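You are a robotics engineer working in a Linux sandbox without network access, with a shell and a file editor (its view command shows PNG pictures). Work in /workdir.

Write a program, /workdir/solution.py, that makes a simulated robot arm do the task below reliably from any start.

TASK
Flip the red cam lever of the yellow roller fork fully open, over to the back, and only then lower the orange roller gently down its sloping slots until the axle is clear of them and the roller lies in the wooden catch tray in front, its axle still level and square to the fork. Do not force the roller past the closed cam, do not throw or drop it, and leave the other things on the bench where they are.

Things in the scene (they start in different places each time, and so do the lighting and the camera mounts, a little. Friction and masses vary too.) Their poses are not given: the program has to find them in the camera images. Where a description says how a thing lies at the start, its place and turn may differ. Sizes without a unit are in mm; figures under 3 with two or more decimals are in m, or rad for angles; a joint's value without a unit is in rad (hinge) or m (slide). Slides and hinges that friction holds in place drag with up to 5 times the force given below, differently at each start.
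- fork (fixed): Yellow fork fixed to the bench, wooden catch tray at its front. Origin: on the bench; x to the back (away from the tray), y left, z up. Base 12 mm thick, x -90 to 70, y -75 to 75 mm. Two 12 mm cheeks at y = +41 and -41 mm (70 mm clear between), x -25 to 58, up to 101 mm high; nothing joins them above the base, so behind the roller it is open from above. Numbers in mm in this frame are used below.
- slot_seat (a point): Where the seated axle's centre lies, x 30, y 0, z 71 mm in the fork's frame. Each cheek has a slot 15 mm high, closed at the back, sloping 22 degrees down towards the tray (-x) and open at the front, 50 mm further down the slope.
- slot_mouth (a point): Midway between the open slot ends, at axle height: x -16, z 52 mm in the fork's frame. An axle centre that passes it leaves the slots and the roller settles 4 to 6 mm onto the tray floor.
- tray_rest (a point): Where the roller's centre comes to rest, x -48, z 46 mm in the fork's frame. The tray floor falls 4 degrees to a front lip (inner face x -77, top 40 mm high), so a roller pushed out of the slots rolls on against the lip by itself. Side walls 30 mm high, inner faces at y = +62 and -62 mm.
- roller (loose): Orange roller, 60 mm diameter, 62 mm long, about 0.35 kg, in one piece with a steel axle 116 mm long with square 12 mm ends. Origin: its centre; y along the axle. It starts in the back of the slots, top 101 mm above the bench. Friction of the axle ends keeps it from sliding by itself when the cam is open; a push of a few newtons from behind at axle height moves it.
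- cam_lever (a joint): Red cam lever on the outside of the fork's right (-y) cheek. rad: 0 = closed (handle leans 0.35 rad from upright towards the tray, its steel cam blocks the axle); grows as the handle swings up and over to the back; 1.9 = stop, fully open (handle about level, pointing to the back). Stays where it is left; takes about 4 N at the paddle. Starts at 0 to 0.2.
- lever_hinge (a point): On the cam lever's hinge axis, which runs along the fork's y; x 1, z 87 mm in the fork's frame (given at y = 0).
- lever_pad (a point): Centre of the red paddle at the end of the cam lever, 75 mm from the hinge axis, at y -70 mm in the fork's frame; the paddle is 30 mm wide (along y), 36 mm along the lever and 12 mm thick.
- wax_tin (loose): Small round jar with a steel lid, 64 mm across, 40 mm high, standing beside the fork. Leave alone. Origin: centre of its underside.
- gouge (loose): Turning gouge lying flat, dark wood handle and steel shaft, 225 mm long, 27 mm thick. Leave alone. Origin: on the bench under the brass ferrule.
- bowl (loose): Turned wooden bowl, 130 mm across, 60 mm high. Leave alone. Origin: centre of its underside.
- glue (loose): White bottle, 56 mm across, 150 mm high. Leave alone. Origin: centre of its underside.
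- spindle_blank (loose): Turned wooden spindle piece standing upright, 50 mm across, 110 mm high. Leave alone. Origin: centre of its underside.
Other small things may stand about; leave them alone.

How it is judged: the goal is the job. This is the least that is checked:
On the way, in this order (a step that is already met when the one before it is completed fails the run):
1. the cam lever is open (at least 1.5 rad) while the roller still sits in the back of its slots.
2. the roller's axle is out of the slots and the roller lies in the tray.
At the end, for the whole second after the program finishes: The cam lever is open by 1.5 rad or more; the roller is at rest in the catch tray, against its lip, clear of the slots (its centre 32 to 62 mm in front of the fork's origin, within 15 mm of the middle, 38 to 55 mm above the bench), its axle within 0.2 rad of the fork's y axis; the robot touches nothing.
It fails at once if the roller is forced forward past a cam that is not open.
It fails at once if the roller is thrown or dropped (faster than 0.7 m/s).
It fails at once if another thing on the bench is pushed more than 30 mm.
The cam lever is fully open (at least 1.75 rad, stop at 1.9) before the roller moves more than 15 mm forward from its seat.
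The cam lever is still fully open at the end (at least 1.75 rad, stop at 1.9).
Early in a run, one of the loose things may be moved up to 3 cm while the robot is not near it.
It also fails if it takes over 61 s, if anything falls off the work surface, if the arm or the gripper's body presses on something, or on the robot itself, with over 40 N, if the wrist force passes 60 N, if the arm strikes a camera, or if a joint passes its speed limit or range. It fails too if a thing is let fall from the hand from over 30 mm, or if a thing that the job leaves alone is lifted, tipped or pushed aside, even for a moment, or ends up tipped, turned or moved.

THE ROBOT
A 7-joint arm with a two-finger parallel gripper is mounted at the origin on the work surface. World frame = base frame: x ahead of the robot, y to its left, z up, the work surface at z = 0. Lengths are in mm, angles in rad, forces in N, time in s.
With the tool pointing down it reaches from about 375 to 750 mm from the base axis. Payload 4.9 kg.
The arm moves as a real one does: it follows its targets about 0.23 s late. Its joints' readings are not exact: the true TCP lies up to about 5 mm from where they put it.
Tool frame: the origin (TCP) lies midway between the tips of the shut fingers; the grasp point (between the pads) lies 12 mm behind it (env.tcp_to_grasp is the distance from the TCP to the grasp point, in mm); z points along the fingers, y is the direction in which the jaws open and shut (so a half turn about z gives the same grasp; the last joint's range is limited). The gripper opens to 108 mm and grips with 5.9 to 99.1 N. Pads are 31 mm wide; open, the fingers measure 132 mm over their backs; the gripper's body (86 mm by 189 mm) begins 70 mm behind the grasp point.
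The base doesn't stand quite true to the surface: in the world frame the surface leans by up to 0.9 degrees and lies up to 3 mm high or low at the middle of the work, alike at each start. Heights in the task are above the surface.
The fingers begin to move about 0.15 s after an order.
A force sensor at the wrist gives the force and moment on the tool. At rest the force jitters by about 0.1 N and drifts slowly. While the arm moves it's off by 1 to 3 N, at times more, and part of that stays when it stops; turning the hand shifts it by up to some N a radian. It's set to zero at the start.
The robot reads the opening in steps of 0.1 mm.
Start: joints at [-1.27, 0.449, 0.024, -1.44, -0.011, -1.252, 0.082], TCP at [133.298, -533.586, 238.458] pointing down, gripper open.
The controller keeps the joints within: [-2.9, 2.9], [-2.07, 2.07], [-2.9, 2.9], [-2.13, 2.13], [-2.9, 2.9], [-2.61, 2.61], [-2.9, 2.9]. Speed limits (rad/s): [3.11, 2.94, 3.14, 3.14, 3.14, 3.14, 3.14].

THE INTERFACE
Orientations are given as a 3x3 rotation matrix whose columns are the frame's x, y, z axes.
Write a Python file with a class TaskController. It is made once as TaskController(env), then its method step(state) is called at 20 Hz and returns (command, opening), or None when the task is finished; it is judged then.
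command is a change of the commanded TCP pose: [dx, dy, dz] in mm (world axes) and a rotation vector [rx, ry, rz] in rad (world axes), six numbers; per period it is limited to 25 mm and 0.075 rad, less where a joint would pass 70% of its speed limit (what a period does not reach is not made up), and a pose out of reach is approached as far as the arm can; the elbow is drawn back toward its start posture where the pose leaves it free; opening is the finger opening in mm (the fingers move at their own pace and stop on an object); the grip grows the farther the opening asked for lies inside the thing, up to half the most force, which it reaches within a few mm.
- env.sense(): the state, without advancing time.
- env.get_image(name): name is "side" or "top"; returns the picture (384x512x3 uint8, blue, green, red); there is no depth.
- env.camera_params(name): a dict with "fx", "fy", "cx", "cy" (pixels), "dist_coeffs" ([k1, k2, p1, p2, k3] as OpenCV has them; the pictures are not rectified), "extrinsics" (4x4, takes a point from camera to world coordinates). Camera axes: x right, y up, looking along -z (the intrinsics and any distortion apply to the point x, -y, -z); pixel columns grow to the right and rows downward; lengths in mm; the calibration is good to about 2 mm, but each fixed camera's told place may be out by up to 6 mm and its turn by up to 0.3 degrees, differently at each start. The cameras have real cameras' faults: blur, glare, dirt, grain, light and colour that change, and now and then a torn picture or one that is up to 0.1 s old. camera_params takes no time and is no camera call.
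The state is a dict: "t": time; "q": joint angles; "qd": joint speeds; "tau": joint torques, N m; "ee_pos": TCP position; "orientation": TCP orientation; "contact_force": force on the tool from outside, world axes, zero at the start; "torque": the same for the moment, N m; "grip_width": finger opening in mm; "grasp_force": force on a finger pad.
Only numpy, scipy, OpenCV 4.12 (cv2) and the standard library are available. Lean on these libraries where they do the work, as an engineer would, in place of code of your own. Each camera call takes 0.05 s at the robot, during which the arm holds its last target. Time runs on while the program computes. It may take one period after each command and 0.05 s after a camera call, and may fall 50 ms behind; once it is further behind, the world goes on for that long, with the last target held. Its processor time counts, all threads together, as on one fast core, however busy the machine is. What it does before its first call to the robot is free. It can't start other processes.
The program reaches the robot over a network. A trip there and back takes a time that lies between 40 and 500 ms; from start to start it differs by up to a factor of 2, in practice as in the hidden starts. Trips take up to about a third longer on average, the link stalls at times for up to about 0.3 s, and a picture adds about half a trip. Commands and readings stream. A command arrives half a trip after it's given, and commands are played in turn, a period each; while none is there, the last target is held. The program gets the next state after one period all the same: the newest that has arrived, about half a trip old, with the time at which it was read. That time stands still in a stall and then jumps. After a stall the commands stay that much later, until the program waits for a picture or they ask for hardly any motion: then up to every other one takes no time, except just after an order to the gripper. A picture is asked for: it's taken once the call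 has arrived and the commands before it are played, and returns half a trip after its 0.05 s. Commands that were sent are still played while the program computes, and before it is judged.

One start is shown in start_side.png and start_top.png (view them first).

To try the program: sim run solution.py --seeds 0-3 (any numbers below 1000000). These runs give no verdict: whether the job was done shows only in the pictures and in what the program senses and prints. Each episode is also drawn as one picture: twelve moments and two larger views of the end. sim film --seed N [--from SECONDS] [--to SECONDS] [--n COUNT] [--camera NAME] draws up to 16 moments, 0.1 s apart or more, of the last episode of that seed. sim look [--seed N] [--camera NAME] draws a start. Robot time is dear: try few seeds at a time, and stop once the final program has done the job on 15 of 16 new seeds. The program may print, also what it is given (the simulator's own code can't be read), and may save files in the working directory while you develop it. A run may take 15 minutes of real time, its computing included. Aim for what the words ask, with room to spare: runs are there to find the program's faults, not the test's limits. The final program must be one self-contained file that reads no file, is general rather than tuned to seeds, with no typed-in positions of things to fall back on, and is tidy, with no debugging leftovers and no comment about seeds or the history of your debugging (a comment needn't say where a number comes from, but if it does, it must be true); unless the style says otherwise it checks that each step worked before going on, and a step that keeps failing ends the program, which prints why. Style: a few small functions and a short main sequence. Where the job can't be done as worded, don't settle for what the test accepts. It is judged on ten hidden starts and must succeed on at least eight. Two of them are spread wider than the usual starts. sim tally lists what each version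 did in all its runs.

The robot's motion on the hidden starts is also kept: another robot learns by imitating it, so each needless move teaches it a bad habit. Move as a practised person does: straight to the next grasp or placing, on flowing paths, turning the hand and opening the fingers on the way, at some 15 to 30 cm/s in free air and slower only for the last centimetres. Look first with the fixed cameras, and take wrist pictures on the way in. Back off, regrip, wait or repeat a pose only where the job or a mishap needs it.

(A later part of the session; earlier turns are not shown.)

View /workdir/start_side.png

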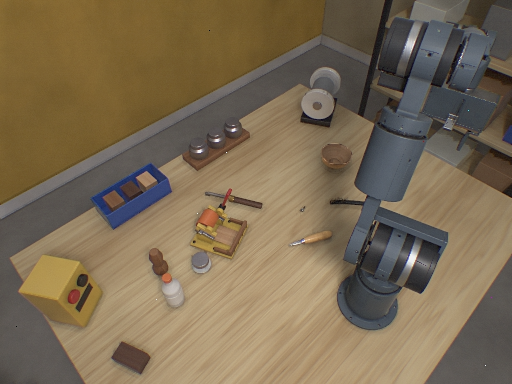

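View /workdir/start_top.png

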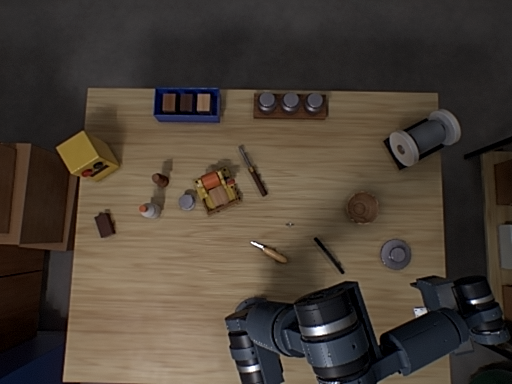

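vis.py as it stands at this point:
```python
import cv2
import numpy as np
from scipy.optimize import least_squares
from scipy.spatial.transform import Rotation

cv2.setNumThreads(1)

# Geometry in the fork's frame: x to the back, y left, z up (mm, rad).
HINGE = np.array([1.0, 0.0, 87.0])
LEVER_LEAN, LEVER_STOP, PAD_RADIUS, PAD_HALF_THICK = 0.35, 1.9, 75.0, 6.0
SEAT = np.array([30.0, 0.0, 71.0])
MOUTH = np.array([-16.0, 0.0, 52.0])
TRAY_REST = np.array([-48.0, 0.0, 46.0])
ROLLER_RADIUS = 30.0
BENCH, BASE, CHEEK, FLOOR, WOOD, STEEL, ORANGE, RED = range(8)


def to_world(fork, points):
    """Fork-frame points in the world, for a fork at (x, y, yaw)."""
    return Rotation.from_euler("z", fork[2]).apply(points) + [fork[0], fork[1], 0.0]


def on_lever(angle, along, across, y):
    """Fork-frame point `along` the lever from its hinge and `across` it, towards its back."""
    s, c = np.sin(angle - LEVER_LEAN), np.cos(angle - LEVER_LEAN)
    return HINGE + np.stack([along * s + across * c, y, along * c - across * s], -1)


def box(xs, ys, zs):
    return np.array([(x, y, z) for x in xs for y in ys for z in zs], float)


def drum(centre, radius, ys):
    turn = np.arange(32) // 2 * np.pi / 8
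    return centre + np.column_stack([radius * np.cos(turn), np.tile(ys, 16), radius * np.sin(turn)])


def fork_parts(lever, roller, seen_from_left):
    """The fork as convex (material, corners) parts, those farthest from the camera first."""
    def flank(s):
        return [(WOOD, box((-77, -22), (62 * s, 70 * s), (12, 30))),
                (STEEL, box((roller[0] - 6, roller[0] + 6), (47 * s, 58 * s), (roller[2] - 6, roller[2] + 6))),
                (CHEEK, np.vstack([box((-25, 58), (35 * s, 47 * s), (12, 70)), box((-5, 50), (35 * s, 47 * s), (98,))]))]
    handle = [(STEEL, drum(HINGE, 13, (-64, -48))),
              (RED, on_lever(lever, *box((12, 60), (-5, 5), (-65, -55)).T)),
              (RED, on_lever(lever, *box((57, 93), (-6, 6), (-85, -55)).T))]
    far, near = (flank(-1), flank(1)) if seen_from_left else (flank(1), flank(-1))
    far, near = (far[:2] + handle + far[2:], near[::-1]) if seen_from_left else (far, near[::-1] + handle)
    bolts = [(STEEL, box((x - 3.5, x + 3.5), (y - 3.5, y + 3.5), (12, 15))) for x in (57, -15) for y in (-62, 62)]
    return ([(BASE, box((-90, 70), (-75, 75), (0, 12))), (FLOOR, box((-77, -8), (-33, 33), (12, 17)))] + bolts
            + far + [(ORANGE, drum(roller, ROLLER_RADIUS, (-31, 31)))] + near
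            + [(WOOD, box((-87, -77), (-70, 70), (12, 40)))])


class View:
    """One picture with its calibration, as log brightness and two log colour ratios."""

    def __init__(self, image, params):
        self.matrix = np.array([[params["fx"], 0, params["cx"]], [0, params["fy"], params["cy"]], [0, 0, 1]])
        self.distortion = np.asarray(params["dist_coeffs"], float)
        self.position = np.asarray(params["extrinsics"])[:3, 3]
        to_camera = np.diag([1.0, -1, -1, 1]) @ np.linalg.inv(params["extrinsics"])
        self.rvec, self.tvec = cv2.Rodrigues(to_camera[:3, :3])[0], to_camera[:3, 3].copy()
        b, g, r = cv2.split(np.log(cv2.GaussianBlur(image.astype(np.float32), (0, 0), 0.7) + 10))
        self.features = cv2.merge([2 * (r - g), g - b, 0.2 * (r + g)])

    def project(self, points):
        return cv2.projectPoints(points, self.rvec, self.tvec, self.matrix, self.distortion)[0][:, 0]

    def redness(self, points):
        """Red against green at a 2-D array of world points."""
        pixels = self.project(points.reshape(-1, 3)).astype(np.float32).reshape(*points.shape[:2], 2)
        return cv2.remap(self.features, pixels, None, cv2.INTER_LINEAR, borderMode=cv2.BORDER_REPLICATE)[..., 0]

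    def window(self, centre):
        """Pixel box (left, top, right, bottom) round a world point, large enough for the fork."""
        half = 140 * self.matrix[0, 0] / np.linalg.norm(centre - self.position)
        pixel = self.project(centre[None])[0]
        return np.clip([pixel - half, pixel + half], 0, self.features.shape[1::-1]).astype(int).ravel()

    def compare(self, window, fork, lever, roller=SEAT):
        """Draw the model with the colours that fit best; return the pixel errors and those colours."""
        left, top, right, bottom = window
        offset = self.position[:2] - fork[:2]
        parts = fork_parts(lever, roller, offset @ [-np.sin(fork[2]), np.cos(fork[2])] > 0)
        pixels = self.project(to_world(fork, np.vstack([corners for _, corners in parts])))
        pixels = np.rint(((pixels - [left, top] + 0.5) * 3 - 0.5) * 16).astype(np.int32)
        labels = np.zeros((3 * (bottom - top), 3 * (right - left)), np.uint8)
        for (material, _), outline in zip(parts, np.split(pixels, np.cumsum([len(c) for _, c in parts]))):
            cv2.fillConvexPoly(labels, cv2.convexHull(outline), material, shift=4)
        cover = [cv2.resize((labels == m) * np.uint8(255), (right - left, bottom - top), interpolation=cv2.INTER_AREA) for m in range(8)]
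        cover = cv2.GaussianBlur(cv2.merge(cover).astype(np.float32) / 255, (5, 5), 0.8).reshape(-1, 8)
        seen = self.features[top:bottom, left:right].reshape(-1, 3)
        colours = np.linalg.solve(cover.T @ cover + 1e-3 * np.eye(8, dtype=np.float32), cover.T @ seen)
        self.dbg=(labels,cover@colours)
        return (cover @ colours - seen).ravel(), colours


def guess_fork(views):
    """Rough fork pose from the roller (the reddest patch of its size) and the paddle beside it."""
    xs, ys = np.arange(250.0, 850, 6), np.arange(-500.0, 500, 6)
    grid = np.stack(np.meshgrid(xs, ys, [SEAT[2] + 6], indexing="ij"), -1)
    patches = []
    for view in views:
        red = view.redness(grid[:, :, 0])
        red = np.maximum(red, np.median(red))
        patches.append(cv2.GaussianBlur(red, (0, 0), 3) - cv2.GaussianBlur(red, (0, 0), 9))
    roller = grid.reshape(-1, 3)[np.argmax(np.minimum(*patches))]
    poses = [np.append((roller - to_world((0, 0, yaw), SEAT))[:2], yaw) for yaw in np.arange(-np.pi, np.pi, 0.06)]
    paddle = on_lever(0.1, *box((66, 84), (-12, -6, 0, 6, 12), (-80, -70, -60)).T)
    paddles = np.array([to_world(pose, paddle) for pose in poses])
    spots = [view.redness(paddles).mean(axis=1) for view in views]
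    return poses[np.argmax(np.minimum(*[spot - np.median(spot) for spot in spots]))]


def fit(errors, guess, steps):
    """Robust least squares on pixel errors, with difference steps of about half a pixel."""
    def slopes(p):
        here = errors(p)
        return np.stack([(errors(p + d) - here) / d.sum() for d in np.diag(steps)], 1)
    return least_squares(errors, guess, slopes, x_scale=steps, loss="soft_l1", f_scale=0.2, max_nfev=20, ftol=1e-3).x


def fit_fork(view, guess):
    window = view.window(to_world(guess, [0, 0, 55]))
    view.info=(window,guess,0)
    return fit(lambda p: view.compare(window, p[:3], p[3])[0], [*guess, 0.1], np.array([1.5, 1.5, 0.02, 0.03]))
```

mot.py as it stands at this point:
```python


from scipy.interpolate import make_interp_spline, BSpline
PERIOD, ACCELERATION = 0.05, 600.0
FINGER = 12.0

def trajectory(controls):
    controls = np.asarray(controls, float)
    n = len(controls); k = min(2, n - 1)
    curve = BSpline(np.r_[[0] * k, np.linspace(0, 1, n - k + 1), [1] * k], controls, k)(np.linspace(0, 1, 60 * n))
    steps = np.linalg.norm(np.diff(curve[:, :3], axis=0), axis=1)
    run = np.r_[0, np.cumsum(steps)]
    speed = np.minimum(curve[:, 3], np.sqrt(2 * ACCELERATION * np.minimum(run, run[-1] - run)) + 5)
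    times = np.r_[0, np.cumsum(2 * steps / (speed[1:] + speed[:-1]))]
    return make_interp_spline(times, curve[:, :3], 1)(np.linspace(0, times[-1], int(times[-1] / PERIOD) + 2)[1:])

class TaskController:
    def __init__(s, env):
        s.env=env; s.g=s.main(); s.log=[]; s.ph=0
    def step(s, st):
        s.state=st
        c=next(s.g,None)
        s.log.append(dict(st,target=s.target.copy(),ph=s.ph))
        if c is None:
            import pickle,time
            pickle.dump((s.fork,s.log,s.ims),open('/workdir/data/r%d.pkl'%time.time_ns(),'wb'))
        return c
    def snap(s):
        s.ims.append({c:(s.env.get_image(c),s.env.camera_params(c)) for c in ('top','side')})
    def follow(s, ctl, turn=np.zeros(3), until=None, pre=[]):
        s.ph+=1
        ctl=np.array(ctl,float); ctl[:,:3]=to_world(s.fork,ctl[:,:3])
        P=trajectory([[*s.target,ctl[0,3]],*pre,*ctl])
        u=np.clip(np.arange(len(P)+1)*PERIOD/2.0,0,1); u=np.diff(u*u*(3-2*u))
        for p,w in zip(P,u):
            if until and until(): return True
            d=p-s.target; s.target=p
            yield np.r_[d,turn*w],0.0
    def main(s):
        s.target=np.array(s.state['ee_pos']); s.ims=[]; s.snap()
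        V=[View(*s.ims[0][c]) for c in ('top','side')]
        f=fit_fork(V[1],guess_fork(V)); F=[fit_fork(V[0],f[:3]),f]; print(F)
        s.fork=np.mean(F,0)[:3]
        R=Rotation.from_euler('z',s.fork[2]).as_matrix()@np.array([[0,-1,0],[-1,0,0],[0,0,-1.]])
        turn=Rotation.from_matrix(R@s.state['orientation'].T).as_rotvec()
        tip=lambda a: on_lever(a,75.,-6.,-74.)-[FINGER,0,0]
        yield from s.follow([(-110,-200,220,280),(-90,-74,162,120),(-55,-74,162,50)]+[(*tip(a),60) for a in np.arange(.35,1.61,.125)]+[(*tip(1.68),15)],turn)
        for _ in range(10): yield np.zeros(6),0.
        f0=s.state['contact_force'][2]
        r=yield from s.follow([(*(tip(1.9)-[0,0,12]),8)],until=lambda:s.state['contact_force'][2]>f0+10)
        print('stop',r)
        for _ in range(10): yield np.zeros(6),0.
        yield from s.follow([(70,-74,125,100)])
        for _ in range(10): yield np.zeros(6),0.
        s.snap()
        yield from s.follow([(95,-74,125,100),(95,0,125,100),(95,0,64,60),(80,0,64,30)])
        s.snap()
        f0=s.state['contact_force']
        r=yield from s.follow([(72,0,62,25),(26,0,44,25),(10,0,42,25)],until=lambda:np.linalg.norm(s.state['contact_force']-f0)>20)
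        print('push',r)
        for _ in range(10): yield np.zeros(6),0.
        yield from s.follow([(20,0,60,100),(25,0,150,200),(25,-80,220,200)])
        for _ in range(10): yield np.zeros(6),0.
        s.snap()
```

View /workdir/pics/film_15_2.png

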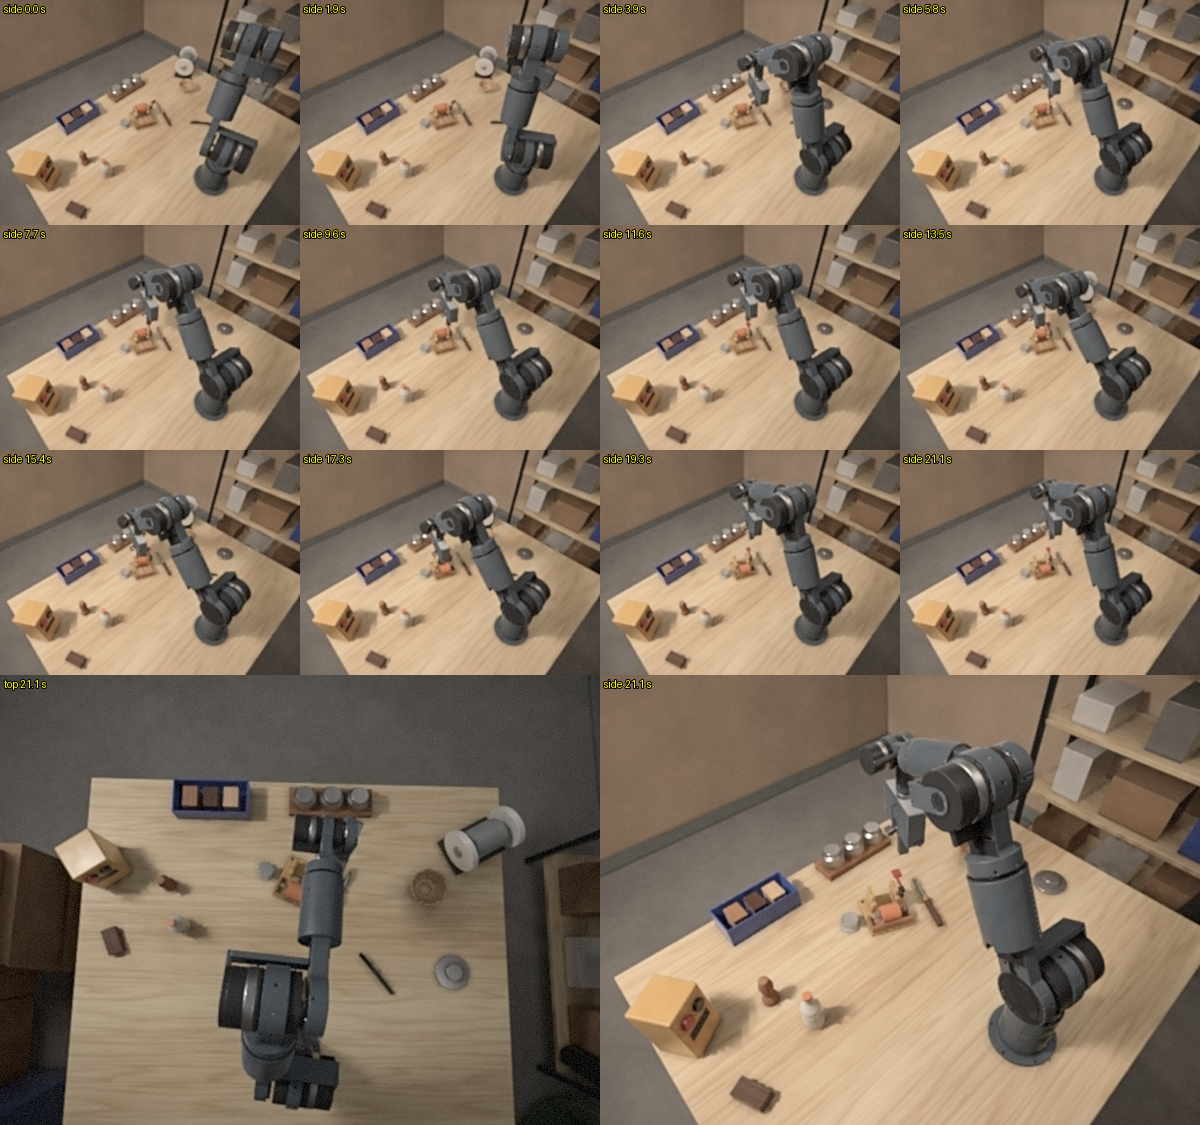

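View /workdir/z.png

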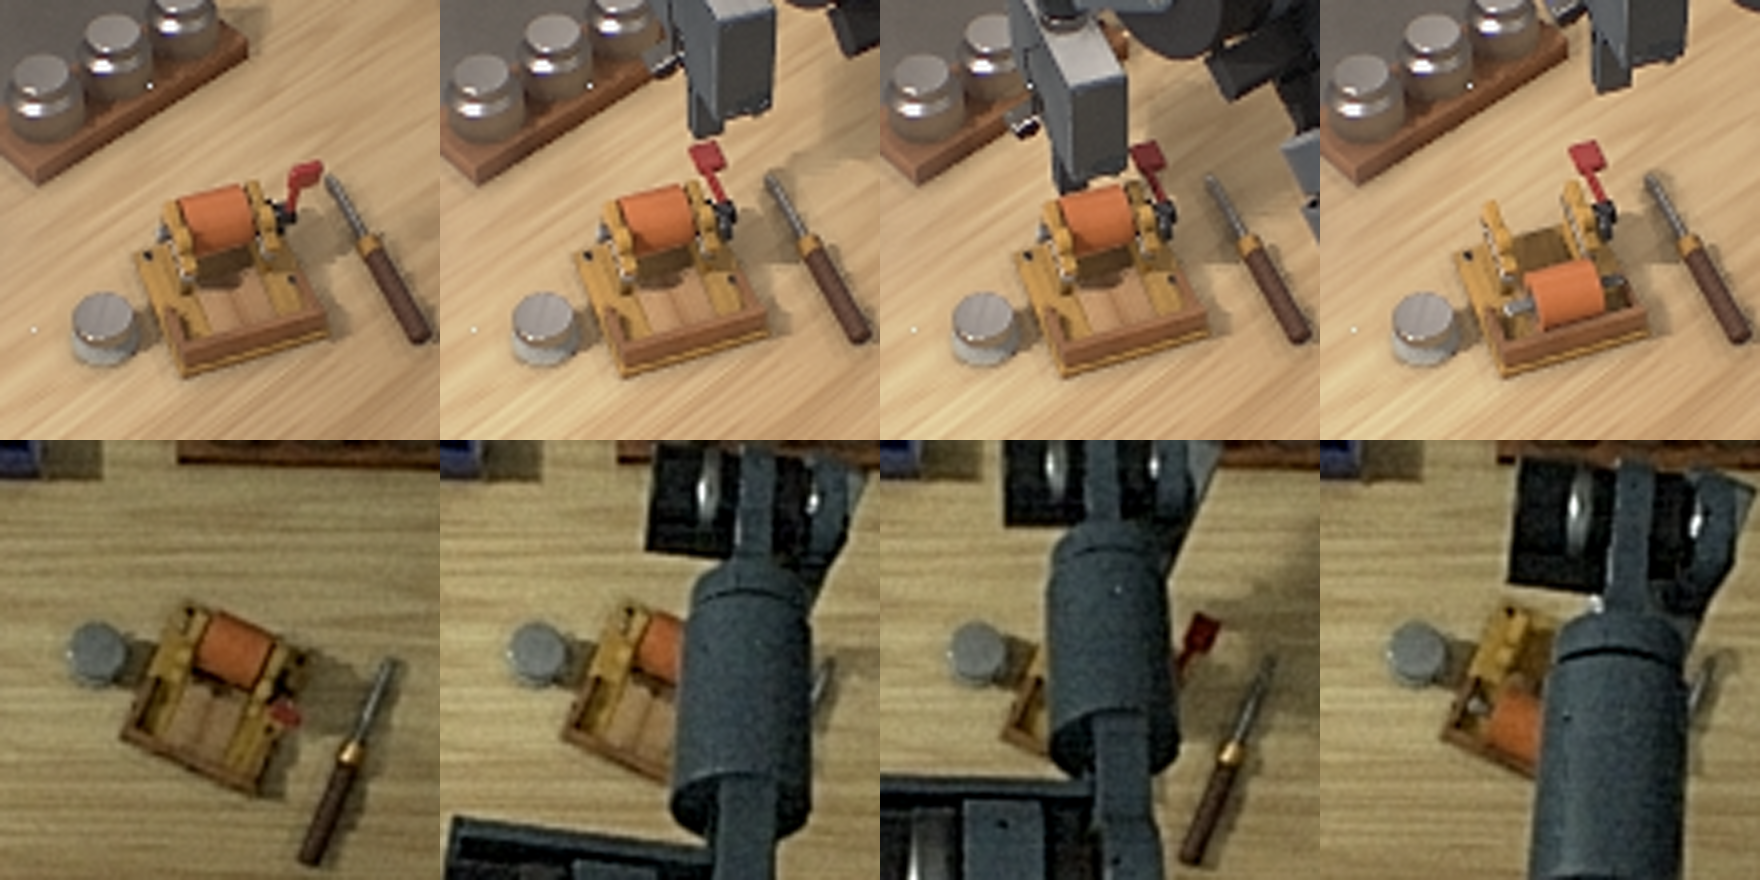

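```bash
cd /workdir; cat > kin.py <<'E'
import pickle,glob,numpy as np
from scipy.spatial.transform import Rotation as Ro
np.set_printoptions(precision=2,suppress=True,linewidth=200)
fork,log,ims=pickle.load(open(sorted(glob.glob('data/r*.pkl'))[0],'rb'))
import itertools
best=[]
for sg in itertools.product((1,-1),repeat=3):
    A=[];b=[];er=[]
    for l in log[::5]:
        q=l['q'];R=np.eye(3);Rs=[]
        for ax,a in zip('zyzyzyz',q*np.array([1,sg[0],1,sg[1],1,sg[2],1])):
            R=R@Ro.from_euler(ax,a).as_matrix();Rs.append(R)
        A.append(np.stack([[0,0,1],Rs[1][:,2],Rs[3][:,2],Rs[5][:,2]],1));b.append(l['ee_pos'])
    A=np.vstack(A);b=np.hstack(b);x=np.linalg.lstsq(A,b,rcond=None)[0];print(sg,x,np.abs(A@x-b).max())
print(log[100]['q'],log[250]['q'])
E
python3 kin.py
```

```text
(1, 1, 1) [-630.95 1296.95 -252.19  382.83] 95.80536143393138
(1, 1, -1) [-501.77  991.81  -48.71 -139.92] 133.862536667002
(1, -1, 1) [-109.46  522.41  348.82  -21.92] 45.01389974508106
(1, -1, -1) [ 976.46  519.83  333.25 1102.97] 42.538465445760835
(-1, 1, 1) [1076.84 -369.53 -417.06  857.66] 221.33457976599726
(-1, 1, -1) [  38.22 -435.02 -619.71  255.98] 192.05886277072938
(-1, -1, 1) [  891.32 -1165.54   -90.78   241.14] 254.6810030651722
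(-1, -1, -1) [ 1355.12 -2321.16   431.89 -1183.79] 123.30527241415194
[-0.15  0.6   0.09 -1.44 -0.06 -1.11  1.91] [-0.05  0.83  0.09 -1.27 -0.08 -1.05  2.  ]
```

```bash
cd /workdir; cat > kin.py <<'E'
import pickle,glob,numpy as np
from scipy.spatial.transform import Rotation as Ro
np.set_printoptions(precision=2,suppress=True,linewidth=200)
log=sum([pickle.load(open(f,'rb'))[1] for f in sorted(glob.glob('data/r*.pkl'))],[])
import itertools
res=[]
for sg in itertools.product((1,-1),repeat=7):
    A=[];b=[];er=[]
    for l in log[::15]:
        q=l['q'];R=np.eye(3);Rs=[]
        for ax,a in zip('zyzyzyz',q*np.array(sg)):
            R=R@Ro.from_euler(ax,a).as_matrix();Rs.append(R)
        er.append(R.T@l['orientation'])
        A.append(np.stack([[0,0,1],Rs[1][:,2],Rs[3][:,2],Rs[5][:,2],Rs[0][:,0],Rs[2][:,0],Rs[3][:,0],Rs[5][:,0]],1));b.append(l['ee_pos'])
    A=np.vstack(A);b=np.hstack(b);x=np.linalg.lstsq(A,b,rcond=None)[0];res.append((np.std(er,0).max(),sg,x,np.abs(A@x-b).max()))
for r in sorted(res,key=lambda r:r[0])[:4]:print(r)
E
python3 kin.py
```

```text
(np.float64(2.299975560866595e-16), (1, 1, 1, -1, 1, -1, 1), array([ 43.1 , 467.73, 361.49, 114.01, 441.13,   4.83,  -1.02, 441.44]), np.float64(36.25991962587537))
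(np.float64(0.008107062264988918), (1, -1, 1, 1, 1, 1, 1), array([1418.49, -213.8 ,  223.87, 1066.13,  761.2 , -408.3 ,  329.51, -381.39]), np.float64(40.589549510967686))
(np.float64(0.03839952395814356), (1, -1, 1, 1, -1, 1, 1), array([ 215.68, -215.85,  221.33, -132.8 ,  539.16, -411.49,  334.88, -608.14]), np.float64(42.65303451693438))
(np.float64(0.03980220800456844), (1, 1, 1, -1, -1, -1, 1), array([-354.12,  465.62,  358.38, -284.72,  310.68,    3.41,    0.42,  306.44]), np.float64(36.04109745245563))
```

```bash
cd /workdir; cat > kin.py <<'E'
import pickle,glob,numpy as np
from scipy.spatial.transform import Rotation as Ro
np.set_printoptions(precision=2,suppress=True,linewidth=200)
log=sum([pickle.load(open(f,'rb'))[1] for f in sorted(glob.glob('data/r*.pkl'))],[])
A=[];b=[]
for l in log:
    q=l['q'];R=np.eye(3);Rs=[]
    for ax,a in zip('zyzyzyz',q*np.array((1,1,1,-1,1,-1,1))):
        R=R@Ro.from_euler(ax,a).as_matrix();Rs.append(R)
    A.append(np.stack([[0,0,1],Rs[1][:,2],Rs[3][:,2],Rs[5][:,2],Rs[0][:,0],Rs[2][:,0],Rs[3][:,0],Rs[5][:,0],Rs[0][:,1],Rs[2][:,1],Rs[4][:,1],Rs[6][:,0],Rs[6][:,1]],1));b.append(l['ee_pos'])
A=np.vstack(A);b=np.hstack(b);x=np.linalg.lstsq(A,b,rcond=None)[0];print(x,np.abs(A@x-b).max())
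E
python3 kin.py
```

```text
[293.03 460.12 364.9  353.97  -0.    -0.    -0.    -0.    83.28 -72.56 -50.44   0.     0.  ] 7.958078640513122e-13
```

```bash
cd /workdir; cat > solution.py <<'E'
"""Open the cam lever of the roller fork, then ease the roller down its slots into the tray.

The fork is found by fitting a small 3-D model to both fixed cameras. The shut fingers, pointing
down, swing the lever over until they feel its stop, step behind the roller and walk it down the
slope. A last picture confirms the result. Lengths are in mm, angles in rad, forces in N.
"""
from collections import deque

import cv2
import numpy as np
from scipy.interpolate import BSpline, make_interp_spline
from scipy.optimize import least_squares
from scipy.spatial.transform import Rotation

cv2.setNumThreads(1)

# The fork, in its own frame: x to the back, y left, z up.
HINGE = np.array([1.0, 0.0, 87.0])
SEAT = np.array([30.0, 0.0, 71.0])
MOUTH = np.array([-16.0, 0.0, 52.0])
TRAY_REST = np.array([-48.0, 0.0, 46.0])
ROLLER_RADIUS = 30.0
LEVER_LEAN, LEVER_SHUT, LEVER_OPEN, LEVER_STOP = 0.35, 0.1, 1.75, 1.9
BENCH, BASE, CHEEK, FLOOR, WOOD, STEEL, ORANGE, RED = range(8)

# The robot.
PERIOD, ACCELERATION = 0.05, 800.0
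TURN_TIME = 2.0
FINGER_THICKNESS = 12.0
HAND_DOWN = np.array([[0.0, -1, 0], [-1, 0, 0], [0, 0, -1]])  # finger backs face along the fork's x
LEVER_LANE = -75.0  # y of the fingers on the paddle: a little outboard, to stay clear of the cheek
CLEAR_HEIGHT = 190.0
STOP_RISE, LEVER_FORCE_LIMIT, ROLLER_FORCE_LIMIT = 4.0, 40.0, 12.0
TRIES = 3


class StepFailed(Exception):
    """A step did not work, even when tried again."""


# ---------------------------------------------------------------- geometry

def to_world(fork, points):
    """Fork-frame points in the world, for a fork at (x, y, yaw)."""
    return Rotation.from_euler("z", fork[2]).apply(points) + [fork[0], fork[1], 0.0]


def to_fork(fork, points):
    return Rotation.from_euler("z", -fork[2]).apply(points - np.array([fork[0], fork[1], 0.0]))


def on_lever(angle, along, across, y):
    """The point `along` the lever from its hinge and `across` it, towards its back."""
    s, c = np.sin(angle - LEVER_LEAN), np.cos(angle - LEVER_LEAN)
    return HINGE + np.stack([along * s + across * c, y, along * c - across * s], -1)


def on_track(x):
    """The roller's centre on its way from the seat to the tray."""
    xs, _, zs = np.transpose([TRAY_REST, MOUTH, SEAT])
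    return np.array([x, 0.0, np.interp(x, xs, zs)])


def tcp_on_paddle(angle):
    """TCP position at which the fingertips' leading edge lies on the middle of the paddle."""
    return on_lever(angle, 75.0, -6.0, LEVER_LANE) - [FINGER_THICKNESS, 0, 0]


def tcp_behind_roller(x):
    """TCP position at which a finger's back touches the roller at axle height."""
    return on_track(x) + [ROLLER_RADIUS + FINGER_THICKNESS, 0, -11]


def box(xs, ys, zs):
    return np.array([(x, y, z) for x in xs for y in ys for z in zs], float)


def drum(centre, radius, ys):
    turn = np.arange(32) // 2 * np.pi / 8
    return centre + np.column_stack([radius * np.cos(turn), np.tile(ys, 16), radius * np.sin(turn)])


def fork_parts(lever, roller, seen_from_left):
    """The fork as convex (material, corners) parts, in drawing order."""
    def flank(side):
        faces = (35 * side, 47 * side)
        return [(WOOD, box((-77, -22), (62 * side, 70 * side), (12, 30))),
                (STEEL, roller + box((-6, 6), (47 * side, 58 * side), (-6, 6))),
                (CHEEK, np.vstack([box((-25, 58), faces, (12, 70)), box((-5, 50), faces, (98,))]))]

    ground = [(BASE, box((-90, 70), (-75, 75), (0, 12))), (FLOOR, box((-77, -8), (-33, 33), (12, 17)))]
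    bolts = [(STEEL, box((-3.5, 3.5), (-3.5, 3.5), (12, 15)) + [x, y, 0]) for x in (57, -15) for y in (-62, 62)]
    handle = [(STEEL, drum(HINGE, 13, (-64, -48))),
              (RED, on_lever(lever, *box((12, 60), (-5, 5), (-65, -55)).T)),
              (RED, on_lever(lever, *box((57, 93), (-6, 6), (-85, -55)).T))]
    body = [(ORANGE, drum(roller, ROLLER_RADIUS, (-31, 31)))]
    lip = [(WOOD, box((-87, -77), (-70, 70), (12, 40)))]
    left, right = flank(1), flank(-1)
    if seen_from_left:
        return ground + bolts + right[:2] + handle + right[2:] + body + left[::-1] + lip
    return ground + bolts + left + body + right[::-1] + handle + lip


# ---------------------------------------------------------------- vision

class View:
    """One calibrated picture, kept as two log colour ratios and log brightness."""

    def __init__(self, image, params):
        self.matrix = np.array([[params["fx"], 0, params["cx"]], [0, params["fy"], params["cy"]], [0, 0, 1]])
        self.distortion = np.asarray(params["dist_coeffs"], float)
        self.position = np.asarray(params["extrinsics"])[:3, 3]
        to_camera = np.diag([1.0, -1, -1, 1]) @ np.linalg.inv(params["extrinsics"])
        self.rvec, self.tvec = cv2.Rodrigues(to_camera[:3, :3])[0], to_camera[:3, 3].copy()
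        b, g, r = cv2.split(np.log(cv2.GaussianBlur(image.astype(np.float32), (0, 0), 0.7) + 10))
        self.features = cv2.merge([2 * (r - g), g - b, 0.2 * (r + g)])

    def project(self, points):
        return cv2.projectPoints(points, self.rvec, self.tvec, self.matrix, self.distortion)[0][:, 0]

    def redness(self, points):
        """Red against green at a 2-D array of world points."""
        pixels = self.project(points.reshape(-1, 3)).astype(np.float32).reshape(*points.shape[:2], 2)
        return cv2.remap(self.features, pixels, None, cv2.INTER_LINEAR, borderMode=cv2.BORDER_REPLICATE)[..., 0]

    def window(self, fork):
        """Pixel box (left, top, right, bottom) round the fork."""
        centre = to_world(fork, [0, 0, 55])
        half = 140 * self.matrix[0, 0] / np.linalg.norm(centre - self.position)
        size = np.array(self.features.shape[1::-1])
        pixel = np.clip(self.project(centre[None])[0], half, size - half)
        return np.concatenate([pixel - half, pixel + half]).astype(int)

    def compare(self, window, fork, lever, roller=SEAT):
        """Draw the model in the colours that fit best; return the pixel errors and those colours."""
        left, top, right, bottom = window
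        width, height, fine = right - left, bottom - top, 3
        parts = fork_parts(lever, roller, to_fork(fork, self.position)[1] > 0)
        pixels = self.project(to_world(fork, np.vstack([corners for _, corners in parts])))
        pixels = np.rint(((pixels - [left, top] + 0.5) * fine - 0.5) * 16).astype(np.int32)
        labels = np.full((fine * height, fine * width), BENCH, np.uint8)
        for (material, _), outline in zip(parts, np.split(pixels, np.cumsum([len(c) for _, c in parts]))):
            cv2.fillConvexPoly(labels, cv2.convexHull(outline), material, shift=4)
        cover = cv2.merge([cv2.resize((labels == material) * np.uint8(255), (width, height),
                                      interpolation=cv2.INTER_AREA) for material in range(8)])
        cover = cv2.GaussianBlur(cover.astype(np.float32) / 255, (5, 5), 0.8).reshape(-1, 8)
        seen = self.features[top:bottom, left:right].reshape(-1, 3)
        colours = np.linalg.solve(cover.T @ cover + 1e-3 * np.eye(8, dtype=np.float32), cover.T @ seen)
        return (cover @ colours - seen).ravel(), colours

    def shows(self, fork, lever, roller=SEAT):
        """Whether the picture is clearly redder than the bench where the model has roller and lever."""
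        red = self.compare(self.window(fork), fork, lever, roller)[1][:, 0]
        return min(red[ORANGE], red[RED]) - red[BENCH] > 0.25


def guess_fork(views):
    """Rough fork pose from the roller (the reddest patch of its size) and the paddle beside it."""
    xs, ys = np.arange(250.0, 850, 6), np.arange(-500.0, 500, 6)
    grid = np.stack(np.meshgrid(xs, ys, SEAT[2] + 6, indexing="ij"), -1)[:, :, 0]
    reds = [np.maximum(red, np.median(red)) for red in (view.redness(grid) for view in views)]
    patches = [cv2.GaussianBlur(red, (0, 0), 3) - cv2.GaussianBlur(red, (0, 0), 9) for red in reds]
    roller = grid.reshape(-1, 3)[np.argmax(np.minimum(*patches))]
    poses = [np.append((roller - to_world((0, 0, yaw), SEAT))[:2], yaw) for yaw in np.arange(-np.pi, np.pi, 0.06)]
    paddle = on_lever(LEVER_SHUT, *box((66, 84), (-12, -6, 0, 6, 12), (-80, -70, -60)).T)
    paddles = np.array([to_world(pose, paddle) for pose in poses])
    spots = [view.redness(paddles).mean(axis=1) for view in views]
    return poses[np.argmax(np.minimum(*[spot - np.median(spot) for spot in spots]))]


def fit_fork(view, guess):
    """The fork pose and lever angle that explain one view best."""
    window, steps = view.window(guess), np.array([1.5, 1.5, 0.02, 0.03])

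    def errors(p):
        return view.compare(window, p[:3], p[3])[0]

    def slopes(p):
        here = errors(p)
        return np.column_stack([(errors(p + step) - here) / step.sum() for step in np.diag(steps)])

    best = least_squares(errors, [*guess, LEVER_SHUT], slopes, x_scale=steps,
                         loss="soft_l1", f_scale=0.2, max_nfev=20, ftol=1e-3).x
    return best[:3], best[3]


def read_state(view, fork):
    """The lever's angle and the roller's x in a view of a known fork; None if they are not seen."""
    window = view.window(fork)

    def misfit(lever, x):
        return np.square(view.compare(window, fork, lever, on_track(x))[0]).sum()

    x = min(np.arange(-54.0, 33, 3), key=lambda x: misfit(LEVER_STOP, x))
    lever = min(np.arange(0, 2.01, 0.04), key=lambda lever: misfit(lever, x))
    return (lever, x) if view.shows(fork, lever, on_track(x)) else None


# ---------------------------------------------------------------- motion

def trajectory(points, speeds):
    """One position per period along a path that rounds the given corners at the given speeds."""
    count = len(points)
    degree = min(2, count - 1)
    knots = np.pad(np.linspace(0, 1, count - degree + 1), degree, "edge")
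    curve = BSpline(knots, np.column_stack([points, speeds]), degree)(np.linspace(0, 1, 60 * count))
    steps = np.linalg.norm(np.diff(curve[:, :3], axis=0), axis=1)
    run = np.append(0, np.cumsum(steps))
    speed = np.minimum(curve[:, 3], 5 + np.sqrt(2 * ACCELERATION * np.minimum(run, run[-1] - run)))
    times = np.append(0, np.cumsum(2 * steps / (speed[1:] + speed[:-1])))
    return make_interp_spline(times, curve[:, :3], 1)(np.linspace(0, times[-1], int(times[-1] / PERIOD) + 2)[1:])


class TaskController:
    def __init__(self, env):
        self.env = env
        self.forces = deque(maxlen=8)
        self.state = self.target = self.orientation = self.fork = self.fork_in_side_view = None
        self.commands = self.main()

    def step(self, state):
        self.state = state
        self.forces.append(np.asarray(state["contact_force"]))
        try:
            return next(self.commands, None)
        except StepFailed as reason:
            print("Stopped:", reason)
            return None

    def main(self):
        self.target, self.orientation = np.array(self.state["ee_pos"]), np.array(self.state["orientation"])
        self.find_fork()
        yield from self.open_lever()
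        yield from self.lower_roller()
        print("Done: the lever is fully open and the roller lies in the tray.")

    def look(self, camera):
        return View(self.env.get_image(camera), self.env.camera_params(camera))

    def here(self):
        """The commanded TCP position in the fork's frame."""
        return to_fork(self.fork, self.target)

    def follow(self, waypoints, until=lambda: False):
        """Move through fork-frame (point, speed) pairs, fingers shut and squared to the fork on the way.

        Returns True if `until` cut the move short.
        """
        points, speeds = zip(*waypoints)
        path = trajectory([self.target, *to_world(self.fork, points)], [speeds[0], *speeds])
        start = self.orientation
        turn = (Rotation.from_euler("z", self.fork[2]) * Rotation.from_matrix(HAND_DOWN @ start.T)).as_rotvec()
        shares = (1 - np.cos(np.pi * np.minimum(np.arange(len(path) + 1) * PERIOD / TURN_TIME, 1))) / 2
        for position, share in zip(path, np.diff(shares)):
            if until():
                return True
            command = np.concatenate([position - self.target, turn * share])
            self.target = position
            self.orientation = Rotation.from_rotvec(turn * share).as_matrix() @ self.orientation
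            yield command, 0.0
        return False

    def lift_clear(self):
        x, y, _ = self.here()
        yield from self.follow([((x, y, CLEAR_HEIGHT - 40), 200), ((x + 15, y - 25, CLEAR_HEIGHT), 200)])

    def find_fork(self):
        """Fit the fork in each camera; the mean of the two evens out their mounting errors."""
        for _ in range(TRIES):
            top, side = self.look("top"), self.look("side")
            by_side, side_lever = fit_fork(side, guess_fork([top, side]))
            by_top, top_lever = fit_fork(top, by_side)
            agree = np.all(np.abs(by_top - by_side) < [25, 25, 0.12])
            if agree and side.shows(by_side, side_lever) and top.shows(by_top, top_lever):
                self.fork, self.fork_in_side_view = (by_top + by_side) / 2, by_side
                return
        raise StepFailed("the two cameras do not agree on where the fork is.")

    def swing_lever(self):
        """Swing the lever over to the back; return whether its stop was felt at the right height."""
        entry, stop = np.array([-85.0, LEVER_LANE, 148.0]), tcp_on_paddle(LEVER_STOP)
        away = self.here() - entry
        x, y, _ = entry + 130 * away / np.linalg.norm(away[:2])
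        approach = [((min(x, entry[0] - 15), y, CLEAR_HEIGHT + 10), 280), (entry, 120)]
        # The paddle rises until it is upright; rising with it keeps the fingers from rubbing.
        rise = [((-58, LEVER_LANE, 151), 50), ((-35, LEVER_LANE, 159), 60)]
        arc = [(tcp_on_paddle(angle), 80) for angle in np.arange(0.4, 1.55, 0.125)]
        landing = [(stop + [-1, 0, height], speed) for height, speed in ((18, 50), (10, 20), (5, 5), (3, 3), (-9, 3))]

        def near_stop():
            return abs(to_fork(self.fork, self.state["ee_pos"])[2] - stop[2]) < 9

        def resisted():
            at_stop = near_stop() and self.forces[-1][2] - self.forces[0][2] > STOP_RISE
            return at_stop or np.linalg.norm(self.forces[-1]) > LEVER_FORCE_LIMIT

        return (yield from self.follow(approach + rise + arc + landing, resisted)) and near_stop()

    def open_lever(self):
        for _ in range(TRIES):
            if (yield from self.swing_lever()):
                return
            yield from self.lift_clear()
        raise StepFailed("the lever did not reach its stop, so the roller was left in its seat.")

    def push_roller(self, last_x):
        """Step over the cheek, down behind the roller, and walk it down the slope until it is at last_x."""
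        behind = tcp_behind_roller(SEAT[0])
        x, y, z = self.here()
        over = max(z, 125.0)
        approach = [((x + 3, y, over), 150), ((behind[0] + 19, 0, over), 150), (behind + [19, 0, 4], 70)]
        slope = [(behind + [8, 0, 3], 30), (tcp_behind_roller(MOUTH[0]), 30), (tcp_behind_roller(last_x), 25)]

        def blocked():
            low = to_fork(self.fork, self.state["ee_pos"])[1] > -30
            return low and np.linalg.norm(self.forces[-1]) > ROLLER_FORCE_LIMIT

        return (yield from self.follow(approach + slope, blocked))

    def lower_roller(self):
        for attempt in range(TRIES):
            blocked = yield from self.push_roller((MOUTH[0] + TRAY_REST[0]) / 2 - 6 * attempt)
            yield from self.lift_clear()
            lever, x = self.inspect()
            if lever < LEVER_OPEN:
                raise StepFailed(f"the lever is open by only {lever:.2f} rad.")
            if abs(x - TRAY_REST[0]) < 10:
                return
            if blocked:
                raise StepFailed("the roller is blocked, and was not forced.")
        raise StepFailed("the roller did not come to lie against the tray's lip.")

    def inspect(self):
        for _ in range(TRIES):
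            seen = read_state(self.look("side"), self.fork_in_side_view)
            if seen:
                return seen
        raise StepFailed("the side camera cannot see the lever and the roller to confirm the result.")
E
cat > wrap.py <<'E'

_Base=TaskController
class TaskController(_Base):
    def __init__(s,env):
        super().__init__(env); s.log=[]; s.ims=[]; s.ph=0
    def look(s,c):
        im,p=s.env.get_image(c),s.env.camera_params(c); s.ims.append((c,im,p)); return View(im,p)
    def follow(s,*a):
        s.ph+=1
        r=yield from super().follow(*a)
        if s.ph==1: print('fork',s.fork.round(2),'side-mean',(s.fork_in_side_view-s.fork).round(2),'cut',r,'t',s.state['t'],'pos',to_fork(s.fork,s.state['ee_pos']).round(1),'target',s.here().round(1),'F',s.forces[0].round(1))
        else: print('move',s.ph,r,end='; ')
        return r
    def inspect(s):
        r=super().inspect(); print('seen',np.round(r,2)); return r
    def step(s,st):
        c=super().step(st); s.log.append(dict(st,target=s.target.copy(),ph=s.ph))
        if c is None:
            import pickle,time
            pickle.dump((s.fork,s.log,s.ims),open('/workdir/data/r%d.pkl'%time.time_ns(),'wb'))
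        return c
E
cat > plot.py <<'E'
import pickle,glob,sys,numpy as np,cv2
from solution import *
rows=[]
for f in sorted(glob.glob('data/r*.pkl'))[-int(sys.argv[1]):]:
    fork,log,ims=pickle.load(open(f,'rb'));R=Rotation.from_euler('z',-fork[2])
    t=np.array([l['t'] for l in log]);P=to_fork(fork,np.array([l['ee_pos'] for l in log]));F=R.apply([l['contact_force'] for l in log]);M=R.apply([l['torque'] for l in log])
    im=np.full((240,1200,3),255,'u1')
    for y in range(-30,41,10):cv2.line(im,(0,130-3*y),(1200,130-3*y),(220,)*3 if y else (0,0,0))
    for x in range(20):cv2.line(im,(x*70,0),(x*70,240),(235,)*3)
    for v,c in ((F[:,0],(0,0,255)),(F[:,1],(0,180,0)),(F[:,2],(255,0,0)),(P[:,0]/3,(150,150,255)),(P[:,2]/5,(255,190,150)),(np.clip(M[:,1]*100,-35,0),(0,0,0))):
        cv2.polylines(im,[np.c_[t*70,130-3*v].astype('i4')],False,c,1,cv2.LINE_AA)
    c,I,p=ims[-1];u,v=View(I,p).project(to_world(fork,[[0,0,60.]]))[0].astype(int)
    rows.append(np.hstack([im,cv2.resize(I[v-45:v+45,u-45:u+45],(240,240),interpolation=cv2.INTER_CUBIC)]))
cv2.imwrite('z.png',np.vstack(rows))
E
cat solution.py wrap.py > t2.py; sim run t2.py --seeds 0-3; python3 plot.py 4
```

View /workdir/z.png

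```text
seed 0: ran (14.31 s, 0.25 s of it while the program computed)
  peaks (forces smoothed over 0.04 s; joint_speed as a share of its limit): {'wrist_N': 15.01, 'joint_speed': 0.36}
  printed:
    fork [ 5.9323e+02 -5.5300e+01 -4.7000e-01] side-mean [-6.71  1.25 -0.01] cut True t 7.5333 pos [ 63.  -75.4  96.3] target [ 62.9 -75.   94.4] F [ 1.8 -1.7  4.2]
    move 2 False; move 3 False; seen [  1.88 -48.  ]
    Done: the lever is fully open and the roller lies in the tray.
seed 1: ran (16.52 s, 0.23 s of it while the program computed)
  peaks (forces smoothed over 0.04 s; joint_speed as a share of its limit): {'wrist_N': 15.59, 'joint_speed': 0.19}
  printed:
    fork [5.8742e+02 1.9539e+02 4.7000e-01] side-mean [ 0.62 -5.12 -0.01] cut True t 9.7083 pos [ 64.1 -74.4  92.5] target [ 62.9 -75.   90.1] F [3.7 0.2 5.4]
    move 2 False; move 3 False; seen [  1.92 -48.  ]
    Done: the lever is fully open and the roller lies in the tray.
seed 2: ran (14.87 s, 0.25 s of it while the program computed)
  peaks (forces smoothed over 0.04 s; joint_speed as a share of its limit): {'wrist_N': 23.7, 'joint_speed': 0.35}
  printed:
    fork [ 5.9059e+02 -1.5600e+01 -3.9000e-01] side-mean [ 0.75  2.59 -0.01] cut True t 8.075 pos [ 62.  -76.6  95.9] target [ 62.9 -75.   92.8] F [-8.8  3.1 11. ]
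    move 2 False; move 3 False; seen [  1.88 -45.  ]
    Done: the lever is fully open and the roller lies in the tray.
seed 3: ran (14.97 s, 0.18 s of it while the program computed)
  peaks (forces smoothed over 0.04 s; joint_speed as a share of its limit): {'wrist_N': 25.62, 'joint_speed': 0.23}
  printed:
    fork [ 5.3826e+02 -2.5230e+01  1.0000e-01] side-mean [ 1.31 -0.33 -0.01] cut True t 8.2167 pos [ 62.4 -77.4  95.4] target [ 62.9 -75.   91.9] F [-5.5 -3.5 12.5]
    move 2 False; move 3 False; seen [  1.96 -48.  ]
    Done: the lever is fully open and the roller lies in the tray.
seed 0 drawn, picture: /workdir/pics/film_19_0.png
seed 1 drawn, picture: /workdir/pics/film_19_1.png
seed 2 drawn, picture: /workdir/pics/film_19_2.png
seed 3 drawn, picture: /workdir/pics/film_19_3.png
4 run
```

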